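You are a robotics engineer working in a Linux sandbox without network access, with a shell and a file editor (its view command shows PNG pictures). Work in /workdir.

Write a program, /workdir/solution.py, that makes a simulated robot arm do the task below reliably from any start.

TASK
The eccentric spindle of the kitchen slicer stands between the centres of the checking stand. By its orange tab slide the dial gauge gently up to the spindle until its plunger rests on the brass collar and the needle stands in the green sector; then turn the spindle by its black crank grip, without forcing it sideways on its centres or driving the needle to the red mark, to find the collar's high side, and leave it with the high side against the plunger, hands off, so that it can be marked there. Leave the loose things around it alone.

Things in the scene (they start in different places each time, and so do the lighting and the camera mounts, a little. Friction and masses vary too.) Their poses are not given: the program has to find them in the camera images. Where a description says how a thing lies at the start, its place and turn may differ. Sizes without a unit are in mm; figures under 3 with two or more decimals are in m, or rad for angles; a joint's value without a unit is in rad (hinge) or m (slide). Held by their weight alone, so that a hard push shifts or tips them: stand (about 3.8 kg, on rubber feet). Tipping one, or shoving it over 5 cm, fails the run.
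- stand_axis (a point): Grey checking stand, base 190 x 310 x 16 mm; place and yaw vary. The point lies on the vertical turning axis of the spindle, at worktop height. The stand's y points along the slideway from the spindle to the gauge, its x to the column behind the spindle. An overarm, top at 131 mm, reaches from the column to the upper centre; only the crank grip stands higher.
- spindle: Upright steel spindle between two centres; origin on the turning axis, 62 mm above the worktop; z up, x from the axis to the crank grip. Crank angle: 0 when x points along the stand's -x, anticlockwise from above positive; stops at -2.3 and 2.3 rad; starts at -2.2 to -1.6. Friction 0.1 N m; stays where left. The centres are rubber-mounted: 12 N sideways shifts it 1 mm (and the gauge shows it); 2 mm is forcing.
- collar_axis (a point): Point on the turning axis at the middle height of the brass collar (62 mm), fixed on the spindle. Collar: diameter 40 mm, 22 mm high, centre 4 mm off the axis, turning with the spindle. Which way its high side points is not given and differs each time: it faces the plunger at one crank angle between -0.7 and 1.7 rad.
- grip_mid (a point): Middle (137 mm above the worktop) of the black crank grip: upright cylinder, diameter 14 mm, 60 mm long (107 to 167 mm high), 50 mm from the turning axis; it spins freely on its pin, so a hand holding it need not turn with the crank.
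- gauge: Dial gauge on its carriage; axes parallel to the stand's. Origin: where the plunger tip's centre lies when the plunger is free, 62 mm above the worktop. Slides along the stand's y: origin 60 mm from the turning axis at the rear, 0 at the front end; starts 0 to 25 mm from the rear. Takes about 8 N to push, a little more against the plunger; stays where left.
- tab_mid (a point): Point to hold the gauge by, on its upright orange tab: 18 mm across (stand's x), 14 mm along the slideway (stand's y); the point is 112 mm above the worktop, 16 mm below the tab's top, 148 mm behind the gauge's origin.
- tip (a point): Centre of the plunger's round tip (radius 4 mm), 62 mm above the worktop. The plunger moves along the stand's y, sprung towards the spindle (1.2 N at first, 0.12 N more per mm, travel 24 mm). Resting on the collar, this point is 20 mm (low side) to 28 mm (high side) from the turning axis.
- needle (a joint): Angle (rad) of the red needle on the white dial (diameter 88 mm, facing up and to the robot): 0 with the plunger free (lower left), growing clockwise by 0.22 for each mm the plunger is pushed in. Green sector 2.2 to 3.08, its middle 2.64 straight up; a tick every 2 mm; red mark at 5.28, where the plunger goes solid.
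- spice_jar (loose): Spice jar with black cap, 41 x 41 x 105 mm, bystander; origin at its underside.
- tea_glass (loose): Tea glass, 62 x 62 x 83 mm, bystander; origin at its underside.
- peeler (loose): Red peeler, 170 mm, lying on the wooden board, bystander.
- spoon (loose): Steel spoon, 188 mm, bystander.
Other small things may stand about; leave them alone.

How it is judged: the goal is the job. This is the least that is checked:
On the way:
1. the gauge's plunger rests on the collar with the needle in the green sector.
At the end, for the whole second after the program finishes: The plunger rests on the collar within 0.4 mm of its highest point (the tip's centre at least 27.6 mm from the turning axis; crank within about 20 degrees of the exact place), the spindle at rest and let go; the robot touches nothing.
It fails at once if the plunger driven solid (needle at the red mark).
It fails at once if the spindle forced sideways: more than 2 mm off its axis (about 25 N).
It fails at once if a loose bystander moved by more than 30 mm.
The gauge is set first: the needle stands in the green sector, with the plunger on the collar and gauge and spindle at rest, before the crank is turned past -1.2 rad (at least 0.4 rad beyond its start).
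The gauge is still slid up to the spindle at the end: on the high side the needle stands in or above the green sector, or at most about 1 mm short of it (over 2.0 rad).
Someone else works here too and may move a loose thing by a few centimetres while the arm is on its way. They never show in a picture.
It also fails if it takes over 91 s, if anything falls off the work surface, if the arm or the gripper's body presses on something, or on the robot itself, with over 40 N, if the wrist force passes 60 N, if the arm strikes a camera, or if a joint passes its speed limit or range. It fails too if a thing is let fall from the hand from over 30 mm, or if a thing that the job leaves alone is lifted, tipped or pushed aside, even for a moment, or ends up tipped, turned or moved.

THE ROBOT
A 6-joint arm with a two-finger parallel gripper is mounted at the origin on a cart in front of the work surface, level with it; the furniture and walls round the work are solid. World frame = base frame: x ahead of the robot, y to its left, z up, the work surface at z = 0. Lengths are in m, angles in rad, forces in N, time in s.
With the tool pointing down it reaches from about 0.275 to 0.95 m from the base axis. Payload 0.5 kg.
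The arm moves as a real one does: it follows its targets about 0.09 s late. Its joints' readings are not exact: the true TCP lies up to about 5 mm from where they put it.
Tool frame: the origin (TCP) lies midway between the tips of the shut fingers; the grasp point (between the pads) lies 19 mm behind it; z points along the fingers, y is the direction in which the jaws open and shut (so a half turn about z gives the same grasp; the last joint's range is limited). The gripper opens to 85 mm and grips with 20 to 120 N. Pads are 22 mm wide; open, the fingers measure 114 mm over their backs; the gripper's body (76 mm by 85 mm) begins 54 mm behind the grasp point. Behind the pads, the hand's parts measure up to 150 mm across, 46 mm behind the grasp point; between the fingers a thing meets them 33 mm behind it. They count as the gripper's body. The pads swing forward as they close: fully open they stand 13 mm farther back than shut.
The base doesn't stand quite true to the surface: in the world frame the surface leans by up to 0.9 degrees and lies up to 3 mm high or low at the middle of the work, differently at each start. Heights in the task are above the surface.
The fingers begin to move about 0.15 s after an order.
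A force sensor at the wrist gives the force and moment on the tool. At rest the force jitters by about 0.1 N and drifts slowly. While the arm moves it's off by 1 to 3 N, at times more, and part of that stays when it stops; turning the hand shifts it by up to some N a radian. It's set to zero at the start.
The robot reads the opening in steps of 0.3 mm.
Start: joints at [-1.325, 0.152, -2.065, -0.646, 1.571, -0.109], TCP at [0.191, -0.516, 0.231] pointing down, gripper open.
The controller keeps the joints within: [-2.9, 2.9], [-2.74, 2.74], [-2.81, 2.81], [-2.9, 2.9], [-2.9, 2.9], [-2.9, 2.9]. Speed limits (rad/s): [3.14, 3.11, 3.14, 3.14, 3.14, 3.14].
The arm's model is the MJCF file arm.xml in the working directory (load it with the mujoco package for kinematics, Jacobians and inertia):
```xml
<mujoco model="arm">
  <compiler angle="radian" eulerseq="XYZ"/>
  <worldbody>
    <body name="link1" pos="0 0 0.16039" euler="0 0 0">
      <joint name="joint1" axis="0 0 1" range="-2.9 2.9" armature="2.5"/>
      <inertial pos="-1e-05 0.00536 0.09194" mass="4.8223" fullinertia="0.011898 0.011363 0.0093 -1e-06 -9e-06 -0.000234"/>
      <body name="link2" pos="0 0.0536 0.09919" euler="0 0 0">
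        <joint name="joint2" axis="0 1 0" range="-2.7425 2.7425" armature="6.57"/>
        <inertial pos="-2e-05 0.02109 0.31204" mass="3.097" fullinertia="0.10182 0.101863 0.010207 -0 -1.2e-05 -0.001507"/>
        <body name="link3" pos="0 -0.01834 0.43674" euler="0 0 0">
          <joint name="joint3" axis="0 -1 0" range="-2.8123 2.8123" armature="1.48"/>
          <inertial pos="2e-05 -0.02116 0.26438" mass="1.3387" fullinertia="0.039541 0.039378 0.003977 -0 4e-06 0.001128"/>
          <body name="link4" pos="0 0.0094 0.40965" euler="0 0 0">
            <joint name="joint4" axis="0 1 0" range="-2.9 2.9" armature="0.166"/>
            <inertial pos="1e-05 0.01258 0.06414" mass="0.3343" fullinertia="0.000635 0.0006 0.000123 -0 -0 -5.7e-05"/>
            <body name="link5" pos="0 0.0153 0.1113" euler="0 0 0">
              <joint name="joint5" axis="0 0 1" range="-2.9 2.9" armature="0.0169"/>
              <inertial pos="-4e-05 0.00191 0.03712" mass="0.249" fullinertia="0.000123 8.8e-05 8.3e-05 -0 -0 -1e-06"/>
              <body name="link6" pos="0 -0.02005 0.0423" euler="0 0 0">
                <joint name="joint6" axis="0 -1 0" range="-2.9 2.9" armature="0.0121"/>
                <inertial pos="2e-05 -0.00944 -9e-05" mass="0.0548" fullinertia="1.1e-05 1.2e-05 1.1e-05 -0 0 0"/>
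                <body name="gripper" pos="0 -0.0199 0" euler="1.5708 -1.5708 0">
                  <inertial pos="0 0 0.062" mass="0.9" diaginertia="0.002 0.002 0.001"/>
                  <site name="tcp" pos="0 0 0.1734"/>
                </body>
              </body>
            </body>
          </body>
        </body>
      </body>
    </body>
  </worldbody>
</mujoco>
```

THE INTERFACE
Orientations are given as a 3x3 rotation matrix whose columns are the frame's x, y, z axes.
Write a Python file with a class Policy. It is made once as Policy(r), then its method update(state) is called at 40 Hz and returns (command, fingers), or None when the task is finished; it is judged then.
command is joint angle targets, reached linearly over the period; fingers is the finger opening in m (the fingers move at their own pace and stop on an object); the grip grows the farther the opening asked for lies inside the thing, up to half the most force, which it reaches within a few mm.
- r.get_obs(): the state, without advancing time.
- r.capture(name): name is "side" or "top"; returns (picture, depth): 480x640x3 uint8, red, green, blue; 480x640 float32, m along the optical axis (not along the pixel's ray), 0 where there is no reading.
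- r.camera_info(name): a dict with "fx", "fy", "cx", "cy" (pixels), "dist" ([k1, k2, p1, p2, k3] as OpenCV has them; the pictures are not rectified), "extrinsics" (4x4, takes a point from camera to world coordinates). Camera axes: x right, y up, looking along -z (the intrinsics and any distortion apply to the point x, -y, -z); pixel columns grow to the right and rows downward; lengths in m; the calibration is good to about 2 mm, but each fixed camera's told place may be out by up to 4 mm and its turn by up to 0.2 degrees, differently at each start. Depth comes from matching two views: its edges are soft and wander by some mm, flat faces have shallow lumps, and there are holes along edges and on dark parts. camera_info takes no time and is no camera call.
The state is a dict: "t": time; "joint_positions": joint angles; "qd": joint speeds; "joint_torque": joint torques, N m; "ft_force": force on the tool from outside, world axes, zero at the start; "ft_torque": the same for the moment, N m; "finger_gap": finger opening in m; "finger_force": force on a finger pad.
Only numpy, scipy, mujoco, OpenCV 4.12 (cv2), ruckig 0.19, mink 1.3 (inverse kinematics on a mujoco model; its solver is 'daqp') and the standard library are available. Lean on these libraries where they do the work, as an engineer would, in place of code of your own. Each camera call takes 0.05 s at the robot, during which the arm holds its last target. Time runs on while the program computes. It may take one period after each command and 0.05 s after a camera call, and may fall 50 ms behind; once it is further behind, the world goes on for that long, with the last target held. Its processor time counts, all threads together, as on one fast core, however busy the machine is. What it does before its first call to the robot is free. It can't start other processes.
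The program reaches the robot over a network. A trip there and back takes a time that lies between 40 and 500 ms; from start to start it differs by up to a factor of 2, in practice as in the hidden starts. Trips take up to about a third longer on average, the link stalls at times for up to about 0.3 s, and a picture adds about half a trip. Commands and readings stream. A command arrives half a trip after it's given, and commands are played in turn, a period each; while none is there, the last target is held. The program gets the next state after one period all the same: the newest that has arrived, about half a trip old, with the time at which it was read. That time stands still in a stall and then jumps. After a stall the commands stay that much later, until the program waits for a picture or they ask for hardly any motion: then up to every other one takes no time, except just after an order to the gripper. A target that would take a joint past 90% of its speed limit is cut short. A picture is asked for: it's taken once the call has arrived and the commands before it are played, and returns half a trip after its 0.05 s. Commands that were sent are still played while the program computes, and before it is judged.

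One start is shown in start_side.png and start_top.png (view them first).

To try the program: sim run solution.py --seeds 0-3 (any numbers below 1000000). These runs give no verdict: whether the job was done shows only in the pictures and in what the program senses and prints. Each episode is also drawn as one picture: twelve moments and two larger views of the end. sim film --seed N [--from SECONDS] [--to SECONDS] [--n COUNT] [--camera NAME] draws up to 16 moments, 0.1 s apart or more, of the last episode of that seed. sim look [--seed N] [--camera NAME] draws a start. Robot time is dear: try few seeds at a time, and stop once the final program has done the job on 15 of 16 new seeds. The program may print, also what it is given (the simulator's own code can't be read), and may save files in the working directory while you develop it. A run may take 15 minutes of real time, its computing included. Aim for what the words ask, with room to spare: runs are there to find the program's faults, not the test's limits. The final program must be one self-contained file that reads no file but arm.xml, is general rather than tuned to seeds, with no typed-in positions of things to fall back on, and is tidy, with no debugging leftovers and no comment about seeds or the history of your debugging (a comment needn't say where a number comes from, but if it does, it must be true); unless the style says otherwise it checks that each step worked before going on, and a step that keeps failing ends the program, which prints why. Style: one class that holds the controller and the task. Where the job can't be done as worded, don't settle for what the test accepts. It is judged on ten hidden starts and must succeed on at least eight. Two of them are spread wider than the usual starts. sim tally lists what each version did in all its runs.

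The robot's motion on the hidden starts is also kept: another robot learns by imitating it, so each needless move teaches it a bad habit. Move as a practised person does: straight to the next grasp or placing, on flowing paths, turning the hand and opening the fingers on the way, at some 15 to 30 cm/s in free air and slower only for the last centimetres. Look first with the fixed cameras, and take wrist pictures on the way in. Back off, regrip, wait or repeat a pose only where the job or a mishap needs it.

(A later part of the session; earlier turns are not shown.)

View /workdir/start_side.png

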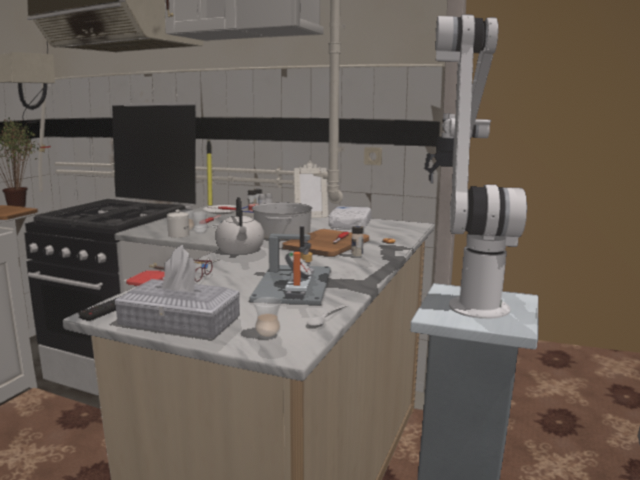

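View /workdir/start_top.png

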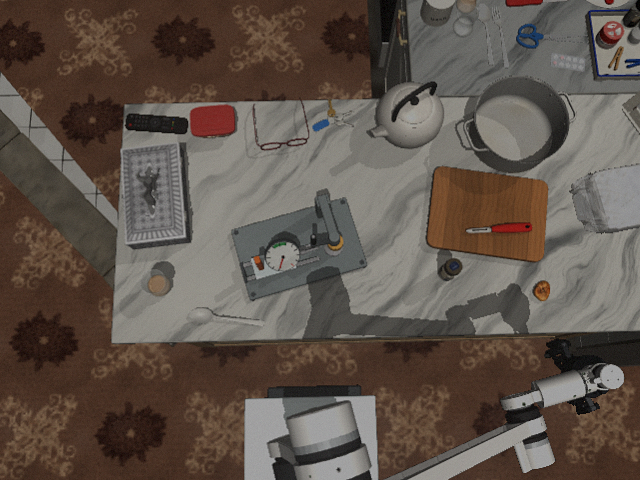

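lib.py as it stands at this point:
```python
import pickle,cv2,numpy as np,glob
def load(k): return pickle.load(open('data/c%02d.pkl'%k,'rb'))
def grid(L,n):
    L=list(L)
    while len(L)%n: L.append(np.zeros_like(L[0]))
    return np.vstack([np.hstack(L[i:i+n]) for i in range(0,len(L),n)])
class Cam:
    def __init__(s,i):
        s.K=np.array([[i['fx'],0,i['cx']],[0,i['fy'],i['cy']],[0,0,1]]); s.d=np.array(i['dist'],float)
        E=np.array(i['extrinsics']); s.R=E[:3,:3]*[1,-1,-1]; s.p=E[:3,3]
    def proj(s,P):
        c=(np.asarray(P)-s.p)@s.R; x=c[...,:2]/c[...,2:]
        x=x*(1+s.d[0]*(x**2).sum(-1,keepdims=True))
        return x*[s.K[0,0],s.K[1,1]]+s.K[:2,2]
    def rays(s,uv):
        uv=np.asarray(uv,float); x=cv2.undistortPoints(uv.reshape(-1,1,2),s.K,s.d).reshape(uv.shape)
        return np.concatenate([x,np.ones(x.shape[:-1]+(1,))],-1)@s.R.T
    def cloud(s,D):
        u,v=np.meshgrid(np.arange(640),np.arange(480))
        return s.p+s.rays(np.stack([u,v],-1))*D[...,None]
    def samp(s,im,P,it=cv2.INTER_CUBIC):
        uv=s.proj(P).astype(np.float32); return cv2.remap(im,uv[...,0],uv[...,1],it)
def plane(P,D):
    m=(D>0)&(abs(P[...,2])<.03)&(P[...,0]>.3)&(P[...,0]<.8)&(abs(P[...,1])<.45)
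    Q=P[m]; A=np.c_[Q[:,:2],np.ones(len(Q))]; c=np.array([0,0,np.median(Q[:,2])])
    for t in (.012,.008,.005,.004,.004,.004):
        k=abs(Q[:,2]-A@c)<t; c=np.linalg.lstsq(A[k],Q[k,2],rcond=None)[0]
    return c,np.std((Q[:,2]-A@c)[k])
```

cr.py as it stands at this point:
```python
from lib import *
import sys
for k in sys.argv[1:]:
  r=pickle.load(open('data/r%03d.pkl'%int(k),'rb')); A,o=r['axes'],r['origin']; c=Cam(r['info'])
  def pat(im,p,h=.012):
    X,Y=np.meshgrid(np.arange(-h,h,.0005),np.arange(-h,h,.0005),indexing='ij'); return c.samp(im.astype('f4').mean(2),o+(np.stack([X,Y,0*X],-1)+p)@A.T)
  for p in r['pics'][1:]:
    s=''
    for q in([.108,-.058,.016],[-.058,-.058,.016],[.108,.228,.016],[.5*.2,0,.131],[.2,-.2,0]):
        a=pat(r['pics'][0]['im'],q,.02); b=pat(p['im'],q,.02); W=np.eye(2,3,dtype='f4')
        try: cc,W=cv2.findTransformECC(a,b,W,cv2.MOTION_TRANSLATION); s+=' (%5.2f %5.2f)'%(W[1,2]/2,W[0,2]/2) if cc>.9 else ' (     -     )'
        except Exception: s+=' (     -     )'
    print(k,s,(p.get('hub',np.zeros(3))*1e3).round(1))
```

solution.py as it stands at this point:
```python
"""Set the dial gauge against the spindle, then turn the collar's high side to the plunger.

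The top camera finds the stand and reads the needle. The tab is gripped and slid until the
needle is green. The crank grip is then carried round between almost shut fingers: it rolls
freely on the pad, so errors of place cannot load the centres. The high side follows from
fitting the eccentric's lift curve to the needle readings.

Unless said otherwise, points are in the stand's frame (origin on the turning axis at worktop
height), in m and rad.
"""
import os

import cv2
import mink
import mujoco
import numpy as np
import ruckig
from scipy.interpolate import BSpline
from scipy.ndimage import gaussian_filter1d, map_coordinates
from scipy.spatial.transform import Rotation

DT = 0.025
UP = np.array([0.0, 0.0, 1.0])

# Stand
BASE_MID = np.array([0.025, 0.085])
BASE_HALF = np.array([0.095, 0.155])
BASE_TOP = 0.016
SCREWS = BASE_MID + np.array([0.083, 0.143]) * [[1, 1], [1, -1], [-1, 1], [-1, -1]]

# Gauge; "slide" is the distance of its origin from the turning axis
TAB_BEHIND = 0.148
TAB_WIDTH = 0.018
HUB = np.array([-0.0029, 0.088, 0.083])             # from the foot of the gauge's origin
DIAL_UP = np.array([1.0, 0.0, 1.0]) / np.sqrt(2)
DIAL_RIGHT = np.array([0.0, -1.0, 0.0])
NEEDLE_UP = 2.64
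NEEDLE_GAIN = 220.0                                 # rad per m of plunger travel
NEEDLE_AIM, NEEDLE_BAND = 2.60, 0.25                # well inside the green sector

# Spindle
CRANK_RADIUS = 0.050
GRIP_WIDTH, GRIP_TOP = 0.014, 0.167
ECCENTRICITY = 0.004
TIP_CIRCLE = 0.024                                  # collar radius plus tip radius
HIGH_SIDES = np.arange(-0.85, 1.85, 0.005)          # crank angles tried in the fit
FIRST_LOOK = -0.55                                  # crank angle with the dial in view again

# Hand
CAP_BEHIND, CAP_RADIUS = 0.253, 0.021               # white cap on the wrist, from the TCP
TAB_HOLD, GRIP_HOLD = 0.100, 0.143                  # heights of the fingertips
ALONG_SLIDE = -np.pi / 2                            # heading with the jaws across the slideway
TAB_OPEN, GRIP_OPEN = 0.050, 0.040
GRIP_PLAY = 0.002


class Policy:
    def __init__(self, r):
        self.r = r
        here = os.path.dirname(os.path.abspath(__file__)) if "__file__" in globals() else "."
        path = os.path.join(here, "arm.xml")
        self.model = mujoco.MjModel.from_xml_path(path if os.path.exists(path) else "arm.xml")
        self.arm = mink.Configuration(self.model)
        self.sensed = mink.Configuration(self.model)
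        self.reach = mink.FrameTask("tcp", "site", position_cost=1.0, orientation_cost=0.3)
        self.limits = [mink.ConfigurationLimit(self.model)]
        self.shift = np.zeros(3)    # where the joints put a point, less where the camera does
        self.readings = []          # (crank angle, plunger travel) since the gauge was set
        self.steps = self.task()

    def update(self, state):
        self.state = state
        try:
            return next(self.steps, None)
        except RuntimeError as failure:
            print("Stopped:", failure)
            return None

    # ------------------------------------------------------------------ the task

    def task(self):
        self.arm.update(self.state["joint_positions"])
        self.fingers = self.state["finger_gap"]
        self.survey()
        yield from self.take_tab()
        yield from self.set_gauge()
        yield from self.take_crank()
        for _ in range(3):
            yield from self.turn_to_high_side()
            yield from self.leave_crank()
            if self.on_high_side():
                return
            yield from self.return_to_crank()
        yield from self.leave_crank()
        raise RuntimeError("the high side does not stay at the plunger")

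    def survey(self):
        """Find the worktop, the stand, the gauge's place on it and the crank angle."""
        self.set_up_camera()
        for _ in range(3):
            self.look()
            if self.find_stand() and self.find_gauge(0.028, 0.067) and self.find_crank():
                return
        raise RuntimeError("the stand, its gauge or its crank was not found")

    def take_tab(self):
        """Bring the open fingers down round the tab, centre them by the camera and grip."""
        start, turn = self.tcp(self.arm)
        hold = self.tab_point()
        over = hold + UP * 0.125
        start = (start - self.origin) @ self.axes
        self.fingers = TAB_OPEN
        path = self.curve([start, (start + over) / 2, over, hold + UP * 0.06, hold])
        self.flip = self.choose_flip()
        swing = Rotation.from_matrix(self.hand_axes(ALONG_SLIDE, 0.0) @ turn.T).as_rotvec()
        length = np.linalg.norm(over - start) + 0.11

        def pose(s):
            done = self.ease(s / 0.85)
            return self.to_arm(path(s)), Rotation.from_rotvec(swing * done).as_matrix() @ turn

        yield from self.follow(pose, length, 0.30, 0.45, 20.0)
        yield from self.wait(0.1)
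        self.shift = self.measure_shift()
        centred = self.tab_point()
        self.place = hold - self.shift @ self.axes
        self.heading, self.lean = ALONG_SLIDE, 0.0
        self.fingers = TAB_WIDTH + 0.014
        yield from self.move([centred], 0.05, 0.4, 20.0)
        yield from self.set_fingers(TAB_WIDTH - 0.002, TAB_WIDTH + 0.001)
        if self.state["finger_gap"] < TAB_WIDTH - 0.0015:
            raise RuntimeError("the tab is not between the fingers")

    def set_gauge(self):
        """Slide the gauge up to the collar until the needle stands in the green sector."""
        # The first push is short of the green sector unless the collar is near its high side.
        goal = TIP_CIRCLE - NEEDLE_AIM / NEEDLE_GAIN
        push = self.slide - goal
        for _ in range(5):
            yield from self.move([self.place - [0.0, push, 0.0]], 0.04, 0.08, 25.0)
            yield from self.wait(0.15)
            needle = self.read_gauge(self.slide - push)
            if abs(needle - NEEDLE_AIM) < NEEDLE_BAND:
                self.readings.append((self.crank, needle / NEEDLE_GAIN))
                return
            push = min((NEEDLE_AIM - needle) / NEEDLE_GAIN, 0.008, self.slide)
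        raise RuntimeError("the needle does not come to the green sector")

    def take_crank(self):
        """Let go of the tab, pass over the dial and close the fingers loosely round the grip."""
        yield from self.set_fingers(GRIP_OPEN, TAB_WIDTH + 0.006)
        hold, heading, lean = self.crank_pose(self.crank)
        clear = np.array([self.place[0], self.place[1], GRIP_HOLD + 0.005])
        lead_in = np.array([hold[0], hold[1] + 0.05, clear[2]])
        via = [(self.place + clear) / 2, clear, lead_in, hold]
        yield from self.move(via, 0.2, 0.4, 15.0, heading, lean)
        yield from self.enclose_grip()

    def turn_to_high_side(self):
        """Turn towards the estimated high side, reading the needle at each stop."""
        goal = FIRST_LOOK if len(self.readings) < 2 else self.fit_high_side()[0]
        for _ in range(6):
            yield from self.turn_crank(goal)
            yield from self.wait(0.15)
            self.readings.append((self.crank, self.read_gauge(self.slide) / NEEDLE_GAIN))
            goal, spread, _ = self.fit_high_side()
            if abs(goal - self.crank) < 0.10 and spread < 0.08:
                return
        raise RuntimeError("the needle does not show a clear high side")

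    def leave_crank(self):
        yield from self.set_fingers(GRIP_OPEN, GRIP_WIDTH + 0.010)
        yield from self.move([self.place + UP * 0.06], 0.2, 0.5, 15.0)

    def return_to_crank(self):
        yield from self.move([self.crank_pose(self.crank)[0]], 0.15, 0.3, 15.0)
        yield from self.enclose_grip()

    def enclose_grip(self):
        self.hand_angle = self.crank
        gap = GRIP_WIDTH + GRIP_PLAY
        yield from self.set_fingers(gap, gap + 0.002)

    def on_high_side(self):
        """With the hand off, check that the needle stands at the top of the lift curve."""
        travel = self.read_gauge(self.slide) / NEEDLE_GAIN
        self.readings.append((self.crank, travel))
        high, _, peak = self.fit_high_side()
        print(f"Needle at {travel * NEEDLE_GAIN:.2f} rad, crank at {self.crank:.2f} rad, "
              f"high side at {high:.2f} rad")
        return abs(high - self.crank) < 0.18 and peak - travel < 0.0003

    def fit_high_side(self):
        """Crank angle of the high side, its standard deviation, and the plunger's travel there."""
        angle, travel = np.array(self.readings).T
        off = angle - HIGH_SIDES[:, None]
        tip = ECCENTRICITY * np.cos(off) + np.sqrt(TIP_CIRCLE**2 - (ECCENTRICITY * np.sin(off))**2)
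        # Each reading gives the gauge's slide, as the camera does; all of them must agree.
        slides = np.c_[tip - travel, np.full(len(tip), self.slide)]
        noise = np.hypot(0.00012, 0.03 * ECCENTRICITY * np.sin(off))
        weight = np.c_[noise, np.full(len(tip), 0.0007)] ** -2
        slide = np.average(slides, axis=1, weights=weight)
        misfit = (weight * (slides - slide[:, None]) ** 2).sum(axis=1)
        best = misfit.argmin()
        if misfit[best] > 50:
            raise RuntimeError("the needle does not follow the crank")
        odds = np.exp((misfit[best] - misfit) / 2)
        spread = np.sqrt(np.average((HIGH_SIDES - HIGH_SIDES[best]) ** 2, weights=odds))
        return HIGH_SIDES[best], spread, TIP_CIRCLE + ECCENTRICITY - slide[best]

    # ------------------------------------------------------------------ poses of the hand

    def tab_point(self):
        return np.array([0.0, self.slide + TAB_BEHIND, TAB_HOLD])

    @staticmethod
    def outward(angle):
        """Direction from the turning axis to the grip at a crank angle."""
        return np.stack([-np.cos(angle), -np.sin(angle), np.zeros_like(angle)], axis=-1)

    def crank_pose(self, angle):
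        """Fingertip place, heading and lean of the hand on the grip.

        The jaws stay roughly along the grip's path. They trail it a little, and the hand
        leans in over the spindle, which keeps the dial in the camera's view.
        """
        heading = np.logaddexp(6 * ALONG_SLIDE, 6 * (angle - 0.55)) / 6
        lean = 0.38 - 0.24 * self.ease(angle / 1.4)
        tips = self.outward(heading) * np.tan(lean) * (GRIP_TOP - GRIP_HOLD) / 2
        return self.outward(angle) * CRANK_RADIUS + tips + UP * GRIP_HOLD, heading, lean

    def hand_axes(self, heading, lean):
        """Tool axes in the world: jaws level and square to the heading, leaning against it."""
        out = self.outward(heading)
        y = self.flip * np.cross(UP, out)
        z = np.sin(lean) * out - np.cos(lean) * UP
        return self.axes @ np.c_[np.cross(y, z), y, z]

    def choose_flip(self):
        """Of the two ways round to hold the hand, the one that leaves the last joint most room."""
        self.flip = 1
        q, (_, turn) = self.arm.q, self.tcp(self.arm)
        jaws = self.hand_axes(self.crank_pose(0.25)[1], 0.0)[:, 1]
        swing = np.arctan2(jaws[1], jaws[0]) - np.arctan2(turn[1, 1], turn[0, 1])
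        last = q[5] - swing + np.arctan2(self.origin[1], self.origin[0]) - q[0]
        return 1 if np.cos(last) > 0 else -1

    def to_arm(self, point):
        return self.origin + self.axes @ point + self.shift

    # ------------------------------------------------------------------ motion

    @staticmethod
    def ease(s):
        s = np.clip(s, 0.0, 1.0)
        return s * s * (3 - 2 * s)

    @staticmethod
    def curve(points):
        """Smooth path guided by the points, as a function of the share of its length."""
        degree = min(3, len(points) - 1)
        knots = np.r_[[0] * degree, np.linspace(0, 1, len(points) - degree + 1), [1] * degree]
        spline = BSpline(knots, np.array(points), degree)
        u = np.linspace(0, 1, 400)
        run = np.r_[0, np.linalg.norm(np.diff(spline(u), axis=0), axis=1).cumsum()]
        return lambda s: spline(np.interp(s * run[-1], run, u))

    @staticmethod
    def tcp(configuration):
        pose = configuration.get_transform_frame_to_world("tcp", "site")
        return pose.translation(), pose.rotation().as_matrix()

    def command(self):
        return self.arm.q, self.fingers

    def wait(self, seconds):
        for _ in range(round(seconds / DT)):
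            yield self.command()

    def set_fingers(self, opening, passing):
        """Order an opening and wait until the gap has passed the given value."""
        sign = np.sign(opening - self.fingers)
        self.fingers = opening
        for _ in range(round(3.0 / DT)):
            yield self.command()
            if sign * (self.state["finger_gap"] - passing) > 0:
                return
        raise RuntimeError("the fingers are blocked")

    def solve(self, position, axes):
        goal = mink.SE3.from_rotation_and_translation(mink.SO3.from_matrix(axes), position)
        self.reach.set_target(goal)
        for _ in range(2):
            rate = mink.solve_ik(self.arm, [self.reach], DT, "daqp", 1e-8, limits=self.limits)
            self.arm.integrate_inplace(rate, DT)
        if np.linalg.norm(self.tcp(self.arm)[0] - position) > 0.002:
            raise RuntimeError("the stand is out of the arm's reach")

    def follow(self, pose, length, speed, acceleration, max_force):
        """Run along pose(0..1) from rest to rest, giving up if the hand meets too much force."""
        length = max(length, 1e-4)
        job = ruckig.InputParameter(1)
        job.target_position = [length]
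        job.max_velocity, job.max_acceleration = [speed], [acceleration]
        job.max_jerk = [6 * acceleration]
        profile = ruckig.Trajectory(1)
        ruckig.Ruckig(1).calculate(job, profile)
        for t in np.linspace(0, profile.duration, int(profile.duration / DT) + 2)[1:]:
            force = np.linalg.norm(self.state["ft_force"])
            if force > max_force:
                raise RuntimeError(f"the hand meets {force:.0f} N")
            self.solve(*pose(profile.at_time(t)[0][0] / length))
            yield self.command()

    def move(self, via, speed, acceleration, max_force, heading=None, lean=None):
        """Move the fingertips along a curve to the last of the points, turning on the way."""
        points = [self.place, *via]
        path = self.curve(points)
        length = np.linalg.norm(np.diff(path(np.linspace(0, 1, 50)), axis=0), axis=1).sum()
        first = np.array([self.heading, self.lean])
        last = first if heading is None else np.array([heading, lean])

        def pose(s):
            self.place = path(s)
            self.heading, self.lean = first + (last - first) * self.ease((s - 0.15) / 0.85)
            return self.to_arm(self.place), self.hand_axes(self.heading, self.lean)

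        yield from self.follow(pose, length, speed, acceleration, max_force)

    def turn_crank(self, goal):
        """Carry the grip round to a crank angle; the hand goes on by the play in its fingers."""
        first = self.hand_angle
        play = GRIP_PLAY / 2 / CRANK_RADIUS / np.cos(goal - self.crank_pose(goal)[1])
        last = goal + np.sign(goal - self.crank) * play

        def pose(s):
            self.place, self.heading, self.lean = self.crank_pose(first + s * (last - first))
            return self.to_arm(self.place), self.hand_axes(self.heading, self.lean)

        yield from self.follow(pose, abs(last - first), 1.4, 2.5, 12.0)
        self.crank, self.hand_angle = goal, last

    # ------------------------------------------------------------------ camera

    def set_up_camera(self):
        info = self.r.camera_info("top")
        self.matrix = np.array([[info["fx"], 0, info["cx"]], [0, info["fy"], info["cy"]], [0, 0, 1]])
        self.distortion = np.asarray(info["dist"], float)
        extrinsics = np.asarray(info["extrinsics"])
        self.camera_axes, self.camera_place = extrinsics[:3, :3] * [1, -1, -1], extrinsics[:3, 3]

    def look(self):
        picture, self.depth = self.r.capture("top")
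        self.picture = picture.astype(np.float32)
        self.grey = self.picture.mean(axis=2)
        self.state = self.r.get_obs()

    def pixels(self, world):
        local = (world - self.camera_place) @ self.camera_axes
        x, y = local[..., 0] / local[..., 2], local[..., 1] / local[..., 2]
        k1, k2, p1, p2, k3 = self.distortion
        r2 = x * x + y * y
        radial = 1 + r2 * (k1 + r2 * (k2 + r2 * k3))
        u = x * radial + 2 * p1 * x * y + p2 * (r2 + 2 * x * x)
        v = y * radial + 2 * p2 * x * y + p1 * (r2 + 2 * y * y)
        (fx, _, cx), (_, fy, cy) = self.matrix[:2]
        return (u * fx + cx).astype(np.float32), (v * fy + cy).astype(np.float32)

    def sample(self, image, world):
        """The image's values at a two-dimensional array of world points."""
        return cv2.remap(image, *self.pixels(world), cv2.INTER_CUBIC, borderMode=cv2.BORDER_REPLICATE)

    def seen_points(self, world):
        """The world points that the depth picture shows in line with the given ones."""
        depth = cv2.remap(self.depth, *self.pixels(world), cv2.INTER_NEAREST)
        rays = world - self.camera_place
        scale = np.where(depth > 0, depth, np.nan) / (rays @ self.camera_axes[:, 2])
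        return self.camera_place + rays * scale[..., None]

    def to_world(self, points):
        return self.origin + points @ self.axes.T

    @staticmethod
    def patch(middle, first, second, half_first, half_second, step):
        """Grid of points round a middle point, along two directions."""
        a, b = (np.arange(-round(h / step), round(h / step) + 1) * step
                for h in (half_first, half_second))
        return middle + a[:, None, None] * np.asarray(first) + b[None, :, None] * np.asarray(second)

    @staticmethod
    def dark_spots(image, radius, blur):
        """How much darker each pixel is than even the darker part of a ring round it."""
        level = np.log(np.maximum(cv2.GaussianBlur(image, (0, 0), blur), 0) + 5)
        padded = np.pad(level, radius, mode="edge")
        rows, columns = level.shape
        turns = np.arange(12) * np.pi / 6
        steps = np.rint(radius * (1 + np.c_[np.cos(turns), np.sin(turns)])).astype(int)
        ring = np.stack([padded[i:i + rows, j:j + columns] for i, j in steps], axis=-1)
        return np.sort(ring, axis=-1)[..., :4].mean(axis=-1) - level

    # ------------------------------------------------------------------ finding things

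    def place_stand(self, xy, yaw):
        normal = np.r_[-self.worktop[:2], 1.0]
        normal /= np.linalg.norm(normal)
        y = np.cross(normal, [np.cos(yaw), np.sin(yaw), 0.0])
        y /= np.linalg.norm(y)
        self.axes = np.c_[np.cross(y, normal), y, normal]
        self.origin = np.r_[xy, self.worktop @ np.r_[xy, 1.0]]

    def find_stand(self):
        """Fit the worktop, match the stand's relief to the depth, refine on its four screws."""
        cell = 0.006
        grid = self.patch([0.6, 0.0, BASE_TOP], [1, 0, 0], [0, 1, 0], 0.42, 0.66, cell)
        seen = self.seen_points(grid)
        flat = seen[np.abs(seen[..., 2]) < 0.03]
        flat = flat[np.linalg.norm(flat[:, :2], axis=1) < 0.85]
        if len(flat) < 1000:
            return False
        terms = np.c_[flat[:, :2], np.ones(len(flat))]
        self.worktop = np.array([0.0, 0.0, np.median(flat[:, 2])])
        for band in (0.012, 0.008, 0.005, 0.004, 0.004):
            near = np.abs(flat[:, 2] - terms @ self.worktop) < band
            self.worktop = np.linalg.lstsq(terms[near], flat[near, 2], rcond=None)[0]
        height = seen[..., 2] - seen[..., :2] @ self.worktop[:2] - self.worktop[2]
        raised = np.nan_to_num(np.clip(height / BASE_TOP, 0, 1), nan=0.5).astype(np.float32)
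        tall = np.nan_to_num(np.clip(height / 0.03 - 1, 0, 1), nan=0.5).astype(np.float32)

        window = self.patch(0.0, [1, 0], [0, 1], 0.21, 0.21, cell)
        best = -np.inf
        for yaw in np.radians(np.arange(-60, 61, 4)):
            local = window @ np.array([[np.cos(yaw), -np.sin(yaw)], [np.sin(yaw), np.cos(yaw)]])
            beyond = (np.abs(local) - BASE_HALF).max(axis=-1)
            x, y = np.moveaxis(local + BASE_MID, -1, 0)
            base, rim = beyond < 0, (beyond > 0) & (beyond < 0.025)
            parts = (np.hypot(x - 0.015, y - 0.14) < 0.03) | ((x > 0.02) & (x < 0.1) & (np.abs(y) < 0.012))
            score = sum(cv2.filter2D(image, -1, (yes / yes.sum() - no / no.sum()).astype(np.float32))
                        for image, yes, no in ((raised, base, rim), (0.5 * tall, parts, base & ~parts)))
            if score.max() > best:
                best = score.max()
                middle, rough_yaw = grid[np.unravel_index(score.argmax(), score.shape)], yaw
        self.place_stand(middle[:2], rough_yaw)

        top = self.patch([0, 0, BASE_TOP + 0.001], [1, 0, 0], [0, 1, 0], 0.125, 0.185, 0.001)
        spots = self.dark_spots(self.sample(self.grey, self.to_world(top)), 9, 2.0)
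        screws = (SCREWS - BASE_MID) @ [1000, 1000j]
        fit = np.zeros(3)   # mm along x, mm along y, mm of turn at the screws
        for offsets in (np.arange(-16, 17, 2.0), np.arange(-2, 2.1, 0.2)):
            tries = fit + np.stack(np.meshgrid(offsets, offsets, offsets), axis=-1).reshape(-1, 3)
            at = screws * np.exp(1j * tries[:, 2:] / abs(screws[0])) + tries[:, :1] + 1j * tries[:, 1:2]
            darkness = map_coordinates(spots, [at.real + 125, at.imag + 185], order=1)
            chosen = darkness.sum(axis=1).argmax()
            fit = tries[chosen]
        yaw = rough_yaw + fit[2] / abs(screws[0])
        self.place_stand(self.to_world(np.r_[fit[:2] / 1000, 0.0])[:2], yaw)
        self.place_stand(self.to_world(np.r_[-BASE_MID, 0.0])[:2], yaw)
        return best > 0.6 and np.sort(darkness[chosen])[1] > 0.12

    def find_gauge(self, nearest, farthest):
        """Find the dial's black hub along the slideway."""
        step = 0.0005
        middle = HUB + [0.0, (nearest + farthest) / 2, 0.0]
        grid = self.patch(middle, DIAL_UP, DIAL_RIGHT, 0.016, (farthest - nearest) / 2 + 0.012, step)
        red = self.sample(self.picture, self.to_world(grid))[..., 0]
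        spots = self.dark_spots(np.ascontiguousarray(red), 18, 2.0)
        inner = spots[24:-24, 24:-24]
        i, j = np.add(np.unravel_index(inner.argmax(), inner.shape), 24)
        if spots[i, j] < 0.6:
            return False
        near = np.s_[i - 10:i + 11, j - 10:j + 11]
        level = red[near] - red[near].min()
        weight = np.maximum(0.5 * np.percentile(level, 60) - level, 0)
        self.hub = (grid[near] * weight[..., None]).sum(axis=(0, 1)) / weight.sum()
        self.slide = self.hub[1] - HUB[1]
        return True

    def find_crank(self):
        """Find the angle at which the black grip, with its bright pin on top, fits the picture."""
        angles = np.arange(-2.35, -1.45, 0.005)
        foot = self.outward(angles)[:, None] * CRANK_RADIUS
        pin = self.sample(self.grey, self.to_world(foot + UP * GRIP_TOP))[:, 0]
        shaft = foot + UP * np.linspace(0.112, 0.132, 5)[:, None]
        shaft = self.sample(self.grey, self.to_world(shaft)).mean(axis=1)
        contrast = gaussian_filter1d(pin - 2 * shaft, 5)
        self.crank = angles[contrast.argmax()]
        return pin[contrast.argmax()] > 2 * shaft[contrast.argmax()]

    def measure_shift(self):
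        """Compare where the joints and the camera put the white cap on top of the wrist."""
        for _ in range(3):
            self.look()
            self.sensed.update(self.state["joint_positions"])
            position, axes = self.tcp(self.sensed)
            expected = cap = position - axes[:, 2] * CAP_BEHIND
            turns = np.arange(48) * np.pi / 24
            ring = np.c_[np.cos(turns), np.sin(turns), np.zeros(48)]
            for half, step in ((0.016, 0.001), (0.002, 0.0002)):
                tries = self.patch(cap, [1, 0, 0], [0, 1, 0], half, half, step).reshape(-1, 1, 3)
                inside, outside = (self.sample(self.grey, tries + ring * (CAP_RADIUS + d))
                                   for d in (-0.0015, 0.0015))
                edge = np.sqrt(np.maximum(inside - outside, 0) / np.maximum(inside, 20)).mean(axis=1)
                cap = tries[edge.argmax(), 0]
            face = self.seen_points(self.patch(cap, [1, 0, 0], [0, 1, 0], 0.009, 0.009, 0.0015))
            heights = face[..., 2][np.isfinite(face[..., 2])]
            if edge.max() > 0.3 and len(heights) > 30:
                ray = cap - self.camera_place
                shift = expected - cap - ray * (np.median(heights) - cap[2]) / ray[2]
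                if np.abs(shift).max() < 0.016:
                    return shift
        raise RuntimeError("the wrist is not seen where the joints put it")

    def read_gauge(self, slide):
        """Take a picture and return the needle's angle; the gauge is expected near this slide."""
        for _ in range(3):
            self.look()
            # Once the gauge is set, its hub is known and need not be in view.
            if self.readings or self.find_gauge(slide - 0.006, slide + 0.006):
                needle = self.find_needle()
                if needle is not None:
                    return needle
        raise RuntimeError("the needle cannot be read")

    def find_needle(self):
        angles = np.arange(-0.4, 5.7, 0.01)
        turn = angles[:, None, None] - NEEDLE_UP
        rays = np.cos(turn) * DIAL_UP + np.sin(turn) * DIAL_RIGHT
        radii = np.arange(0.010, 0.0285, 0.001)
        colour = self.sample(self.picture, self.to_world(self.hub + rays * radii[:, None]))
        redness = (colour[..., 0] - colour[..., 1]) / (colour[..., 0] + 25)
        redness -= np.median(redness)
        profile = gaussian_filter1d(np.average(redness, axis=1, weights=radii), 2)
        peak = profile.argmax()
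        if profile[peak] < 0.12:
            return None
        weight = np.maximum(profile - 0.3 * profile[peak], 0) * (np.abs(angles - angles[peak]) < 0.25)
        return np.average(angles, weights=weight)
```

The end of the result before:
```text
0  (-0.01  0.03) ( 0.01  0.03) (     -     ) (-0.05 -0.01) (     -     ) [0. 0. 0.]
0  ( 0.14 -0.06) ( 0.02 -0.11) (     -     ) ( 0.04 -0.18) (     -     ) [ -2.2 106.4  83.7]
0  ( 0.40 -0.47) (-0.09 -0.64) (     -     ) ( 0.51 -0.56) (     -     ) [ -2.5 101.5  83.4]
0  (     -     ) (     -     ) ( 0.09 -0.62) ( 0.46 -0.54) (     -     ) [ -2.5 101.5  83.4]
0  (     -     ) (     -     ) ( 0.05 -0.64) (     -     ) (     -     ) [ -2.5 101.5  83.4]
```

```bash
cd /workdir; cat > st.py <<'E'
from lib import *
import sys,mujoco
np.set_printoptions(suppress=True,linewidth=200)
m=mujoco.MjModel.from_xml_path('arm.xml'); dd=mujoco.MjData(m); J=np.zeros((6,6))
r=pickle.load(open('data/r%03d.pkl'%int(sys.argv[1]),'rb')); A=r['axes']
for s,(q,f) in r['log'][::3]:
    if not float(sys.argv[2])<s['t']<float(sys.argv[3]): continue
    dd.qpos[:]=s['joint_positions']; mujoco.mj_forward(m,dd); mujoco.mj_jacSite(m,dd,J[:3],J[3:],0)
    print('%.2f'%s['t'],((q-s['joint_positions'])*1e3).round(1),'tau',(s['joint_torque']-dd.qfrc_bias).round(2),'JtF',(-J[:3].T@s['ft_force']).round(2),(s['ft_force']@A).round(1),(s['ft_torque']@A).round(2))
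E
python st.py 0 3.9 8.7
```

```text
3.96 [ -1.4  21.6  -1.6 -18.7   1.    0. ] tau [ 3.96  4.98 -2.87 -0.87  0.37  0.32] JtF [-0.12 -0.15  0.08 -0.03 -0.05  0.  ] [ 0.1  0.2 -0.3] [-0.  0. -0.]
4.04 [-1.4  9.5 -0.2 -6.7  0.6 -0.1] tau [ 3.18  3.13 -2.95 -0.88  0.34  0.31] JtF [-0.04 -0.04 -0.02  0.01 -0.02  0.  ] [ 0.1  0.1 -0.1] [0. 0. 0.]
4.28 [-1.3  2.3  0.1 -0.   0.2 -0. ] tau [ 1.03  9.9  -2.92 -0.89  0.34  0.31] JtF [-0.02 -0.06 -0.01  0.   -0.01  0.  ] [ 0.1  0.  -0.1] [ 0.    0.   -0.01]
4.36 [-0.7  0.8 -1.   0.3  0.2  0.6] tau [ 0.37 10.36 -2.87 -0.9   0.34  0.31] JtF [-0.06  0.07 -0.13  0.05 -0.03  0.  ] [0.2 0.1 0.1] [-0.01 -0.   -0.01]
4.43 [ 1.  -3.7 -3.9  1.2  0.1  2.3] tau [-0.14  9.06 -2.93 -0.9   0.34  0.3 ] JtF [-0.13  0.01  0.01 -0.   -0.05  0.  ] [-0.   0.2  0. ] [-0.  0.  0.]
4.51 [ 3.2 -8.9 -7.6  2.3  0.1  4.3] tau [ 0.64  6.33 -3.96 -0.81  0.34  0.31] JtF [ 0.05  0.02 -0.07  0.03  0.02 -0.  ] [ 0.1 -0.1  0. ] [-0.01 -0.01  0.  ]
4.59 [  4.9 -12.7  -9.1   3.2   0.1   4.8] tau [ 3.67 -4.83 -4.14 -0.48  0.35  0.32] JtF [-0.01  0.01 -0.21  0.08 -0.01  0.  ] [ 0.5  0.  -0.1] [-0.01 -0.01  0.01]
4.65 [  5.5 -14.   -7.7   3.5   0.1   4.1] tau [  6.05 -14.1   -3.79  -0.08   0.35   0.32] JtF [ 0.15 -0.17 -0.06  0.02  0.05 -0.  ] [ 0.4 -0.3 -0.4] [-0.04 -0.    0.  ]
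4.74 [  3.8 -10.   -2.8   3.5   0.1   1.8] tau [  5.12 -11.64  -2.84   0.67   0.35   0.32] JtF [ 0.08 -0.12  0.13 -0.05  0.03 -0.  ] [-0.1 -0.2 -0.2] [-0.01  0.01 -0.01]
4.82 [ 2.  -4.9 -0.3  3.2  0.1  0.6] tau [ 4.49 -6.76 -2.84  0.94  0.37  0.31] JtF [-0.04 -0.1   0.09 -0.03 -0.02  0.  ] [-0.   0.1 -0.2] [0.02 0.01 0.  ]
4.89 [ 1.1 -1.9  0.1  2.1  0.1  0.1] tau [ 4.62 -6.57 -3.21  0.92  0.37  0.32] JtF [-0.02 -0.   -0.08  0.03 -0.01  0.  ] [ 0.2  0.  -0. ] [-0.01  0.    0.01]
4.96 [ 0.7 -1.   0.2  1.5  0.1  0. ] tau [ 4.83 -8.2  -3.11  0.91  0.38  0.32] JtF [-0.07 -0.04  0.02 -0.01 -0.03  0.  ] [ 0.   0.1 -0.1] [0.02 0.01 0.  ]
5.03 [ 0.5 -0.9  0.1  1.   0.1 -0. ] tau [ 4.92 -9.34 -3.04  0.89  0.38  0.32] JtF [-0.   -0.16  0.09 -0.04 -0.    0.  ] [ 0.   0.  -0.3] [-0.01 -0.    0.01]
5.11 [ 0.3 -0.3  0.5 -0.3  0.2  0.1] tau [ 4.34 -4.79 -1.99  0.31  0.39  0.32] JtF [ 0.06  6.68 -0.32  0.23  0.22 -0.  ] [-9.5 -0.2 14.7] [0.01 2.1  0.18]
5.18 [ 0.   0.3  0.8 -0.7  0.3 -0.1] tau [ 5.04 -6.93 -2.37  0.4   0.39  0.31] JtF [ 1.07 -0.2   0.72 -0.28  0.44 -0.  ] [-1.5 -2.   0. ] [-0.36  0.42  0.18]
5.27 [-0.8  0.2  0.8 -0.7  0.3 -1. ] tau [ 5.14 -6.93 -2.12  0.39  0.43  0.32] JtF [ 1.15 -0.1   0.69 -0.27  0.48 -0.  ] [-1.6 -2.1  0.2] [-0.33  0.43  0.19]
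5.33 [-2.5  0.2  0.7 -0.7  0.3 -2.6] tau [ 4.8  -6.94 -1.92  0.4   0.44  0.29] JtF [ 1.14 -0.07  0.74 -0.28  0.48 -0.  ] [-1.7 -2.1  0.3] [-0.33  0.42  0.18]
5.41 [-4.9  0.2  0.6 -0.7  0.4 -5.1] tau [ 3.25 -6.86 -1.72  0.35  0.47  0.15] JtF [ 1.05 -0.13  0.76 -0.29  0.44 -0.  ] [-1.7 -1.9  0.2] [-0.35  0.42  0.18]
5.49 [-8.1  0.2  0.6 -0.7  0.3 -8.1] tau [-0.57 -6.7  -1.53  0.25  0.5  -0.17] JtF [ 1.18 -0.02  0.64 -0.24  0.49 -0.  ] [-1.6 -2.2  0.4] [-0.34  0.44  0.16]
5.57 [-12.1   0.2   0.5  -0.8   0.3 -10.1] tau [-5.47 -6.58 -1.4   0.16  0.53 -0.24] JtF [ 0.99 -0.09  0.82 -0.31  0.42 -0.  ] [-1.9 -1.8  0.3] [-0.31  0.45  0.09]
5.62 [-16.1   0.2   0.5  -0.8  -1.7 -12.7] tau [-7.43 -6.49 -1.3   0.08 -0.03 -0.29] JtF [-1.6   0.56  1.19 -0.44 -0.54  0.  ] [-3.3  2.8  2. ] [0.4  0.74 0.03]
5.71 [-19.1   0.3   0.5  -1.   -6.1 -14.2] tau [-11.12  -6.43  -1.28   0.01  -1.01  -0.34] JtF [-4.8   1.73  1.94 -0.71 -1.69  0.  ] [-6.2  8.5  5. ] [ 1.33  1.34 -0.02]
5.78 [-21.1   0.3   0.6  -1.   -6.1 -15.5] tau [-11.01  -6.42  -1.34   0.    -0.99  -0.37] JtF [-4.84  1.66  2.31 -0.85 -1.69  0.  ] [-6.9  8.6  5.1] [ 1.35  1.43 -0.02]
5.86 [-21.8   0.4   0.7  -1.   -6.1 -16.1] tau [-10.76  -6.35  -1.11  -0.01  -0.99  -0.38] JtF [-5.02  1.66  2.23 -0.82 -1.76  0.  ] [-6.7  8.9  5. ] [ 1.37  1.41 -0.04]
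5.94 [-21.4   0.5   0.8  -0.9  -6.1 -15.6] tau [-10.55  -6.19  -1.22  -0.    -1.    -0.37] JtF [-4.98  1.54  1.99 -0.73 -1.77  0.  ] [-5.9  8.9  4.6] [ 1.34  1.32 -0.04]
6.01 [-21.7   0.6   0.9  -0.9  -6.1 -15.9] tau [-10.48  -6.02  -1.17   0.    -1.    -0.37] JtF [-5.17  1.19  2.14 -0.79 -1.84  0.  ] [-5.6  9.3  3.9] [ 1.37  1.23 -0.03]
6.08 [-20.9   0.7   1.1  -0.8  -6.1 -15.1] tau [-10.45  -5.76  -1.08   0.01  -0.99  -0.36] JtF [-5.16  0.37  2.22 -0.84 -1.86  0.  ] [-4.5  9.3  2.1] [ 1.38  1.05 -0.02]
6.17 [-18.7   0.8   1.3  -0.7  -6.1 -13. ] tau [-10.29  -5.43  -0.93   0.04  -0.99  -0.36] JtF [-4.98 -0.23  2.08 -0.79 -1.81  0.  ] [-3.2  8.9  0.7] [ 1.36  0.75 -0.03]
6.23 [-17.2   0.9   1.4  -0.6  -6.3 -11.6] tau [-10.05  -5.15  -0.81   0.06  -1.05  -0.35] JtF [-4.85 -1.02  1.95 -0.76 -1.8   0.  ] [-1.7  8.7 -1.1] [ 1.33  0.47 -0.04]
6.31 [-15.2   0.9   1.5  -0.6  -7.4  -9.5] tau [-10.76  -4.86  -0.66   0.09  -1.29  -0.36] JtF [-5.62 -1.6   2.02 -0.79 -2.11  0.  ] [-0.8 10.1 -2.4] [ 1.53  0.3  -0.05]
6.39 [-12.8   0.9   1.6  -0.6  -7.6  -7. ] tau [-10.77  -4.59  -0.52   0.11  -1.35  -0.36] JtF [-5.61 -2.17  1.48 -0.6  -2.14  0.  ] [ 1.3 10.  -4. ] [ 1.53 -0.02 -0.04]
6.47 [-10.8   0.9   1.5  -0.5  -7.8  -4.9] tau [-10.76  -4.42  -0.41   0.13  -1.38  -0.36] JtF [-5.79 -2.68  1.35 -0.56 -2.24  0.  ] [ 2.5 10.3 -5.2] [ 1.55 -0.26 -0.04]
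6.54 [-9.1  0.9  1.5 -0.5 -7.9 -3.1] tau [-10.74  -4.31  -0.35   0.14  -1.41  -0.36] JtF [-5.79 -3.13  1.15 -0.49 -2.26  0.  ] [ 3.6 10.2 -6.3] [ 1.54 -0.45 -0.03]
6.61 [-8.   1.   1.5 -0.5 -8.  -2.1] tau [-10.74  -4.27  -0.33   0.16  -1.42  -0.36] JtF [-5.87 -3.44  1.   -0.44 -2.31  0.  ] [ 4.5 10.4 -7.1] [ 1.53 -0.55 -0.04]
6.68 [-7.5  1.   1.6 -0.6 -8.  -1.5] tau [-10.79  -4.26  -0.32   0.16  -1.42  -0.35] JtF [-5.69 -2.86  1.44 -0.6  -2.2   0.  ] [ 2.5 10.1 -5.5] [ 1.53 -0.24 -0.03]
6.94 [-7.4  1.   1.6 -0.5 -7.9 -1.3] tau [-10.87  -4.27  -0.32   0.16  -1.42  -0.36] JtF [-5.83 -2.95  1.59 -0.65 -2.25  0.  ] [ 2.4 10.3 -5.7] [ 1.52 -0.22 -0.02]
7.02 [-7.7  1.   1.6 -0.5 -7.9 -1.5] tau [-10.87  -4.28  -0.32   0.16  -1.42  -0.35] JtF [-5.83 -2.93  1.59 -0.65 -2.25  0.  ] [ 2.4 10.4 -5.6] [ 1.53 -0.25 -0.02]
7.09 [-8.5  1.   1.6 -0.5 -7.9 -2.4] tau [-10.92  -4.28  -0.32   0.15  -1.41  -0.36] JtF [-5.89 -2.99  1.67 -0.68 -2.27  0.  ] [ 2.3 10.5 -5.7] [ 1.53 -0.25 -0.04]
7.17 [-9.9  1.1  1.7 -0.5 -7.9 -3.8] tau [-11.47  -4.24  -0.31   0.16  -1.42  -0.39] JtF [-5.81 -2.88  1.53 -0.63 -2.24  0.  ] [ 2.4 10.3 -5.6] [ 1.52 -0.24 -0.03]
7.24 [-11.5   1.1   1.8  -0.4  -8.   -5.1] tau [-11.43  -4.15  -0.26   0.16  -1.41  -0.38] JtF [-5.96 -2.99  1.45 -0.6  -2.31  0.  ] [ 2.8 10.6 -5.8] [ 1.56 -0.25 -0.06]
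7.32 [-12.2   1.2   1.9  -0.4  -8.   -5.9] tau [-11.51  -3.99  -0.18   0.18  -1.42  -0.38] JtF [-5.95 -3.19  1.35 -0.57 -2.31  0.  ] [ 3.3 10.5 -6.4] [ 1.57 -0.38 -0.06]
7.38 [-12.4   1.2   2.   -0.3  -8.2  -6. ] tau [-11.46  -3.82  -0.08   0.19  -1.48  -0.37] JtF [-5.93 -3.37  1.16 -0.5  -2.32  0.  ] [ 4.  10.5 -6.9] [ 1.6  -0.47 -0.05]
7.47 [-11.    1.3   2.1  -0.5  -8.2  -4.5] tau [-11.35  -3.58   0.04   0.13  -1.47  -0.34] JtF [-6.09 -2.9   1.34 -0.56 -2.36  0.  ] [ 3.  10.8 -5.7] [ 1.61 -0.32 -0.  ]
7.54 [-9.8  1.3  2.1 -0.5 -8.2 -3.3] tau [-11.18  -3.46   0.11   0.15  -1.47  -0.34] JtF [-6.32 -3.13  0.93 -0.4  -2.48  0.  ] [ 4.3 11.2 -6.5] [ 1.61 -0.5  -0.04]
7.62 [-8.5  1.3  2.1 -0.5 -8.2 -2.1] tau [-11.07  -3.37   0.17   0.16  -1.47  -0.32] JtF [-6.09 -2.7   1.7  -0.69 -2.33  0.  ] [ 1.9 10.8 -5.1] [ 1.62 -0.14 -0.  ]
7.69 [-7.8  1.3  2.1 -0.5 -8.2 -1.5] tau [-11.08  -3.35   0.18   0.16  -1.46  -0.32] JtF [-6.13 -2.89  1.44 -0.6  -2.37  0.  ] [ 2.8 10.9 -5.6] [ 1.6  -0.25  0.01]
7.78 [-7.6  1.3  2.1 -0.6 -8.2 -1.2] tau [-11.22  -3.36   0.17   0.17  -1.47  -0.32] JtF [-6.1  -3.01  1.52 -0.63 -2.36  0.  ] [ 2.8 10.8 -5.8] [ 1.59 -0.27 -0.  ]
8.03 [-7.6  1.3  2.1 -0.5 -8.2 -1.2] tau [-11.22  -3.36   0.19   0.16  -1.46  -0.33] JtF [-5.99 -2.99  1.5  -0.62 -2.31  0.  ] [ 2.8 10.6 -5.8] [ 1.59 -0.27 -0.01]
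8.10 [-7.6  1.4  2.1 -0.5 -8.2 -1.2] tau [-11.22  -3.36   0.17   0.17  -1.46  -0.33] JtF [-6.19 -2.92  1.36 -0.57 -2.4   0.  ] [ 3.  11.  -5.7] [ 1.59 -0.27  0.  ]
8.18 [-7.6  1.3  2.1 -0.5 -8.2 -1.2] tau [-11.21  -3.36   0.18   0.16  -1.46  -0.33] JtF [-6.11 -2.98  1.44 -0.6  -2.36  0.  ] [ 2.9 10.8 -5.8] [ 1.59 -0.27 -0.01]
8.26 [-5.6  1.4  2.  -0.4 -2.5 -1.1] tau [-5.11 -2.9   0.43  0.11 -0.34 -0.34] JtF [ 0.08 -0.37  0.2  -0.08  0.03 -0.  ] [ 0.1 -0.2 -0.7] [-0.02  0.02 -0.  ]
8.32 [-3.5  0.5  2.   0.8 -1.9 -0.8] tau [-4.88 -1.96  0.92  0.08 -0.34 -0.32] JtF [ 0.3   0.7  -0.7   0.28  0.1  -0.  ] [ 0.4 -0.5  1.1] [-0.01 -0.04 -0.02]
8.39 [-2.1 -3.4  2.8  5.3 -1.4 -0.6] tau [-4.91 -1.07  1.42  0.04 -0.35 -0.32] JtF [ 0.02  0.01  0.08 -0.03  0.01 -0.  ] [-0.2 -0.   0.1] [-0.    0.01  0.  ]
8.47 [ -1.1 -12.1   4.4  15.6  -1.   -0.5] tau [-5.01 -2.92  2.21  0.3  -0.35 -0.32] JtF [-0.03  0.21 -0.17  0.07 -0.01  0.  ] [0.1 0.  0.4] [-0.01 -0.02  0.  ]
8.55 [ -0.7 -25.6   7.2  31.5  -0.7  -0.6] tau [ -5.07 -11.86   3.39   1.21  -0.35  -0.31] JtF [-0.09  0.01 -0.05  0.02 -0.04  0.  ] [ 0.1  0.2 -0. ] [-0.   -0.01  0.01]
8.62 [ -1.2 -41.8  11.3  48.2  -0.5  -1.3] tau [ -5.06 -18.33   4.51   0.92  -0.35  -0.31] JtF [ 0.19 -0.45  0.41 -0.16  0.08 -0.  ] [-0.3 -0.3 -0.7] [0.01 0.02 0.02]
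```

```bash
cd /workdir; python - <<'E'
s=open('solution.py').read()
def rep(a,b):
    global s
    assert s.count(a)==1,a
    s=s.replace(a,b)
rep("""GRIP_PLAY = 0.002
""","""GRIP_PLAY = 0.002
JOINT_STIFFNESS = np.array([800.0, 2700.0, 1500.0, 480.0, 290.0, np.inf])   # N m per rad
""")
rep("""TAB_WIDTH = 0.018
""","""TAB_WIDTH = 0.018
SLIDE_FORCE = 9.0                                   # N
""")
rep("""        self.readings = [] ""","""        self.load = np.zeros(3)     # force the hand is to exert, in the stand's axes
        self.readings = [] """)
rep("""        self.fingers = TAB_WIDTH + 0.014
        yield from self.move([centred], 0.05, 0.4, 20.0)
        yield from self.set_fingers(TAB_WIDTH - 0.002, TAB_WIDTH + 0.001)
""","""        self.fingers = TAB_WIDTH + 0.012
        yield from self.move([centred], 0.05, 0.5, 20.0)
        for self.fingers in TAB_WIDTH + np.linspace(0.005, -0.001, 9):
            yield self.command()
        yield from self.set_fingers(TAB_WIDTH - 0.0015, TAB_WIDTH + 0.0005)
""")
rep("""            yield from self.move([self.place - [0.0, push, 0.0]], 0.04, 0.08, 25.0)
            yield from self.wait(0.15)
""","""            yield from self.push_tab(push)
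""")
rep("""        return self.arm.q, self.fingers
""","""        \"\"\"Joint targets, set ahead by as much as the joints give under the load, and fingers.\"\"\"
        targets = self.arm.q
        if self.load.any():
            jacobian = self.tcp(self.arm)[1] @ self.arm.get_frame_jacobian("tcp", "site")[:3]
            targets = targets + jacobian.T @ self.axes @ self.load / JOINT_STIFFNESS
        return targets, self.fingers
""")
rep("""    def turn_crank(self""","""    def push_tab(self, distance):
        \"\"\"Slide the gauge towards the spindle, bearing down a little to keep the stand in place.\"\"\"
        load = np.array([0.0, -np.sign(distance) * SLIDE_FORCE, -3.0])
        for self.load in np.linspace(0, load, 7)[1:]:
            yield self.command()
        yield from self.move([self.place - [0.0, distance, 0.0]], 0.04, 0.1, 28.0)
        yield from self.wait(0.15)
        for self.load in np.linspace(load, 0, 5)[1:]:
            yield self.command()

    def turn_crank(self""")
open('solution.py','w').write(s)
E
cat > sweep.py <<'E'

_B2 = Policy
class Policy(_B2):
    def task(s):
        yield from super().task()
        end=s.crank; keep=list(s.readings); yield from s.return_to_crank()
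        for a in (-.6,-.2,.2,.6,1.0,1.4,1.8):
            yield from s.turn_crank(a); yield from s.wait(.4)
            s.readings.append((a,s.read_gauge(s.slide)/NEEDLE_GAIN))
        s.readings=s.readings[len(keep):]; print('SWEEP: left at',end); h,_,pk=s.fit_high_side()
        A=np.array(keep+s.readings); o=A[:,0]-h
        print('resid mm',((A[:,1]-(pk-.028+.004*np.cos(o)+np.sqrt(.024**2-(.004*np.sin(o))**2)))*1e3).round(2),'slide+peak',(s.slide+pk)*1e3)
        yield from s.leave_crank()
E
cat solution.py tail.py sweep.py > dbg.py; sim run dbg.py --seeds 1-4; python cr.py 1 2 3 4
```

```text
seed 1: ran (33.72 s, 0.08 s of it while the program computed)
  peaks (forces smoothed over 0.04 s; joint_speed as a share of its limit): {'wrist_N': 14.73, 'joint_speed': 0.41}
  printed:
    run 1 origin [ 0.49  -0.087 -0.002] yaw 0.36 slide 38.7 crank -2.03 flip 1 shift [ 0.8 -1.1  1. ]
    t 6.7 needle 1.210 (5.50 mm) slide 12.20 exp 12.18 crank -2.030 gap 17.2 ff 37.9 F [ 4.4  5.6 -9.7]
    t 8.0 needle 2.427 (11.03 mm) slide 6.71 exp 5.88 crank -2.030 gap 17.2 ff 38.2 F [ 3.9  7.7 -7.5]
    t 12.4 needle 3.407 (15.49 mm) slide 6.71 exp 6.71 crank -0.550 gap 16.1 ff 0.0 F [0.1 0.1 0.1]
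        fit 0.825 +- 0.064 peak 18.99
    t 14.6 needle 3.967 (18.03 mm) slide 6.71 exp 6.71 crank 0.825 gap 16.1 ff 1.7 F [-0.2  4.3  3.3]
        fit 0.585 +- 0.042 peak 18.32
    t 15.8 needle 4.080 (18.55 mm) slide 6.71 exp 6.71 crank 0.585 gap 16.1 ff 1.8 F [ 0.1 -3.  -3.9]
        fit 0.605 +- 0.040 peak 18.41
    t 17.3 needle 4.013 (18.24 mm) slide 6.71 exp 6.71 crank 0.585 gap 40.0 ff 0.0 F [ 0.5  0.5 -0.4]
        fit 0.595 +- 0.039 peak 18.36
    Needle at 4.01 rad, crank at 0.59 rad, high side at 0.60 rad
    t 21.1 needle 3.373 (15.33 mm) slide 6.71 exp 6.71 crank -0.600 gap 16.1 ff 1.5 F [-2.8 -0.9 -3.4]
    t 22.8 needle 3.586 (16.30 mm) slide 6.71 exp 6.71 crank -0.200 gap 16.1 ff 1.3 F [2.4 1.7 2.7]
    t 24.5 needle 3.800 (17.27 mm) slide 6.71 exp 6.71 crank 0.200 gap 16.1 ff 1.8 F [ 1.1  4.  -2.6]
    t 26.1 needle 3.948 (17.95 mm) slide 6.71 exp 6.71 crank 0.600 gap 16.1 ff 1.7 F [-0.   3.9 -3.4]
    t 27.7 needle 3.971 (18.05 mm) slide 6.71 exp 6.71 crank 1.000 gap 16.1 ff 0.5 F [-0.   1.6  0.7]
    t 29.4 needle 3.832 (17.42 mm) slide 6.71 exp 6.71 crank 1.400 gap 16.1 ff 1.5 F [-2.3  2.5 -3. ]
    t 31.0 needle 3.546 (16.12 mm) slide 6.71 exp 6.71 crank 1.800 gap 16.1 ff 1.4 F [-3.   1.5 -1.1]
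    SWEEP: left at 0.5850000000000014
        fit 0.755 +- 0.021 peak 18.24
    resid mm [ 0.58  0.51 -0.2   0.37  0.07  0.56 -0.03 -0.28 -0.24 -0.05  0.1   0.12] slide+peak 24.95523305272294
seed 2: ran (9.43 s, 0.08 s of it while the program computed)
  peaks (forces smoothed over 0.04 s; joint_speed as a share of its limit): {'wrist_N': 14.08, 'joint_speed': 0.25}; upsets: ['stand was moved 19 mm at 6.7 s']
  printed:
    run 1 origin [ 0.572 -0.031  0.002] yaw 0.14 slide 55.5 crank -1.87 flip 1 shift [-4.9  2.3 -1.7]
    Stopped: the needle cannot be read
seed 3: ran (9.31 s, 0.09 s of it while the program computed)
  peaks (forces smoothed over 0.04 s; joint_speed as a share of its limit): {'wrist_N': 11.67, 'joint_speed': 0.34}; upsets: ['stand was moved 25 mm at 2.1 s']
  printed:
    run 1 origin [ 0.526 -0.156  0.005] yaw -0.42 slide 48.5 crank -2.15 flip 1 shift [ 0.1  6.4 -3.7]
    Stopped: the needle cannot be read
seed 4: ran (6.77 s, 0.08 s of it while the program computed)
  peaks (forces smoothed over 0.04 s; joint_speed as a share of its limit): {'wrist_N': 28.65, 'joint_speed': 0.29}
  printed:
    run 1 origin [ 0.529 -0.07   0.002] yaw -0.05 slide 39.8 crank -1.85 flip 1 shift [ 3.6  4.2 -1.4]
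    Stopped: the hand meets 28 N
seed 1 drawn, picture: /workdir/pics/film_17_1.png
seed 2 drawn, picture: /workdir/pics/film_17_2.png
seed 3 drawn, picture: /workdir/pics/film_17_3.png
seed 4 drawn, picture: /workdir/pics/film_17_4.png
4 run
1  ( 0.01 -0.02) ( 0.01  0.03) (     -     ) (-0.05 -0.01) (     -     ) [0. 0. 0.]
1  (-0.64 -1.53) (-0.64 -2.01) (-1.73 -1.26) (-0.91 -1.59) (     -     ) [ -3.7 100.2  82.2]
1  (-0.45 -1.78) (-0.89 -2.18) (-1.85 -1.85) (-0.94 -1.89) (     -     ) [-3.8 94.7 82.1]
1  (-0.46 -1.90) (     -     ) (-1.60 -1.74) (-0.92 -1.73) (     -     ) [-3.8 94.7 82.1]
1  (     -     ) (-0.87 -2.21) (-1.87 -1.81) (-0.91 -1.74) (     -     ) [-3.8 94.7 82.1]
1  (     -     ) (-1.01 -2.33) (-1.67 -1.72) (-0.92 -1.67) (     -     ) [-3.8 94.7 82.1]
1  (     -     ) (     -     ) (-1.61 -1.74) (-0.90 -1.79) (     -     ) [-3.8 94.7 82.1]
1  (-0.51 -1.89) (     -     ) (-1.74 -1.77) (-0.98 -1.70) (     -     ) [-3.8 94.7 82.1]
1  (     -     ) (     -     ) (-1.83 -1.80) (-1.01 -1.72) (     -     ) [-3.8 94.7 82.1]
1  (     -     ) (     -     ) (-1.84 -1.82) (-0.91 -1.72) (     -     ) [-3.8 94.7 82.1]
1  (     -     ) (-0.89 -2.21) (-1.79 -1.88) (-0.94 -1.72) (     -     ) [-3.8 94.7 82.1]
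1  (     -     ) (-0.82 -2.14) (-1.78 -1.84) (-0.87 -1.74) (     -     ) [-3.8 94.7 82.1]
1  (     -     ) (-0.87 -2.18) (-1.79 -1.81) (-0.98 -1.73) (     -     ) [-3.8 94.7 82.1]
1  (     -     ) (-0.86 -2.14) (-1.71 -1.78) (-0.83 -1.69) (     -     ) [-3.8 94.7 82.1]
Traceback (most recent call last):
  File "/workdir/cr.py", line 4, in <module>
    r=pickle.load(open('data/r%03d.pkl'%int(k),'rb')); A,o=r['axes'],r['origin']; c=Cam(r['info'])
                  ~~~~^^^^^^^^^^^^^^^^^^^^^^^^^^^^^^
FileNotFoundError: [Errno 2] No such file or directory: 'data/r002.pkl'
```

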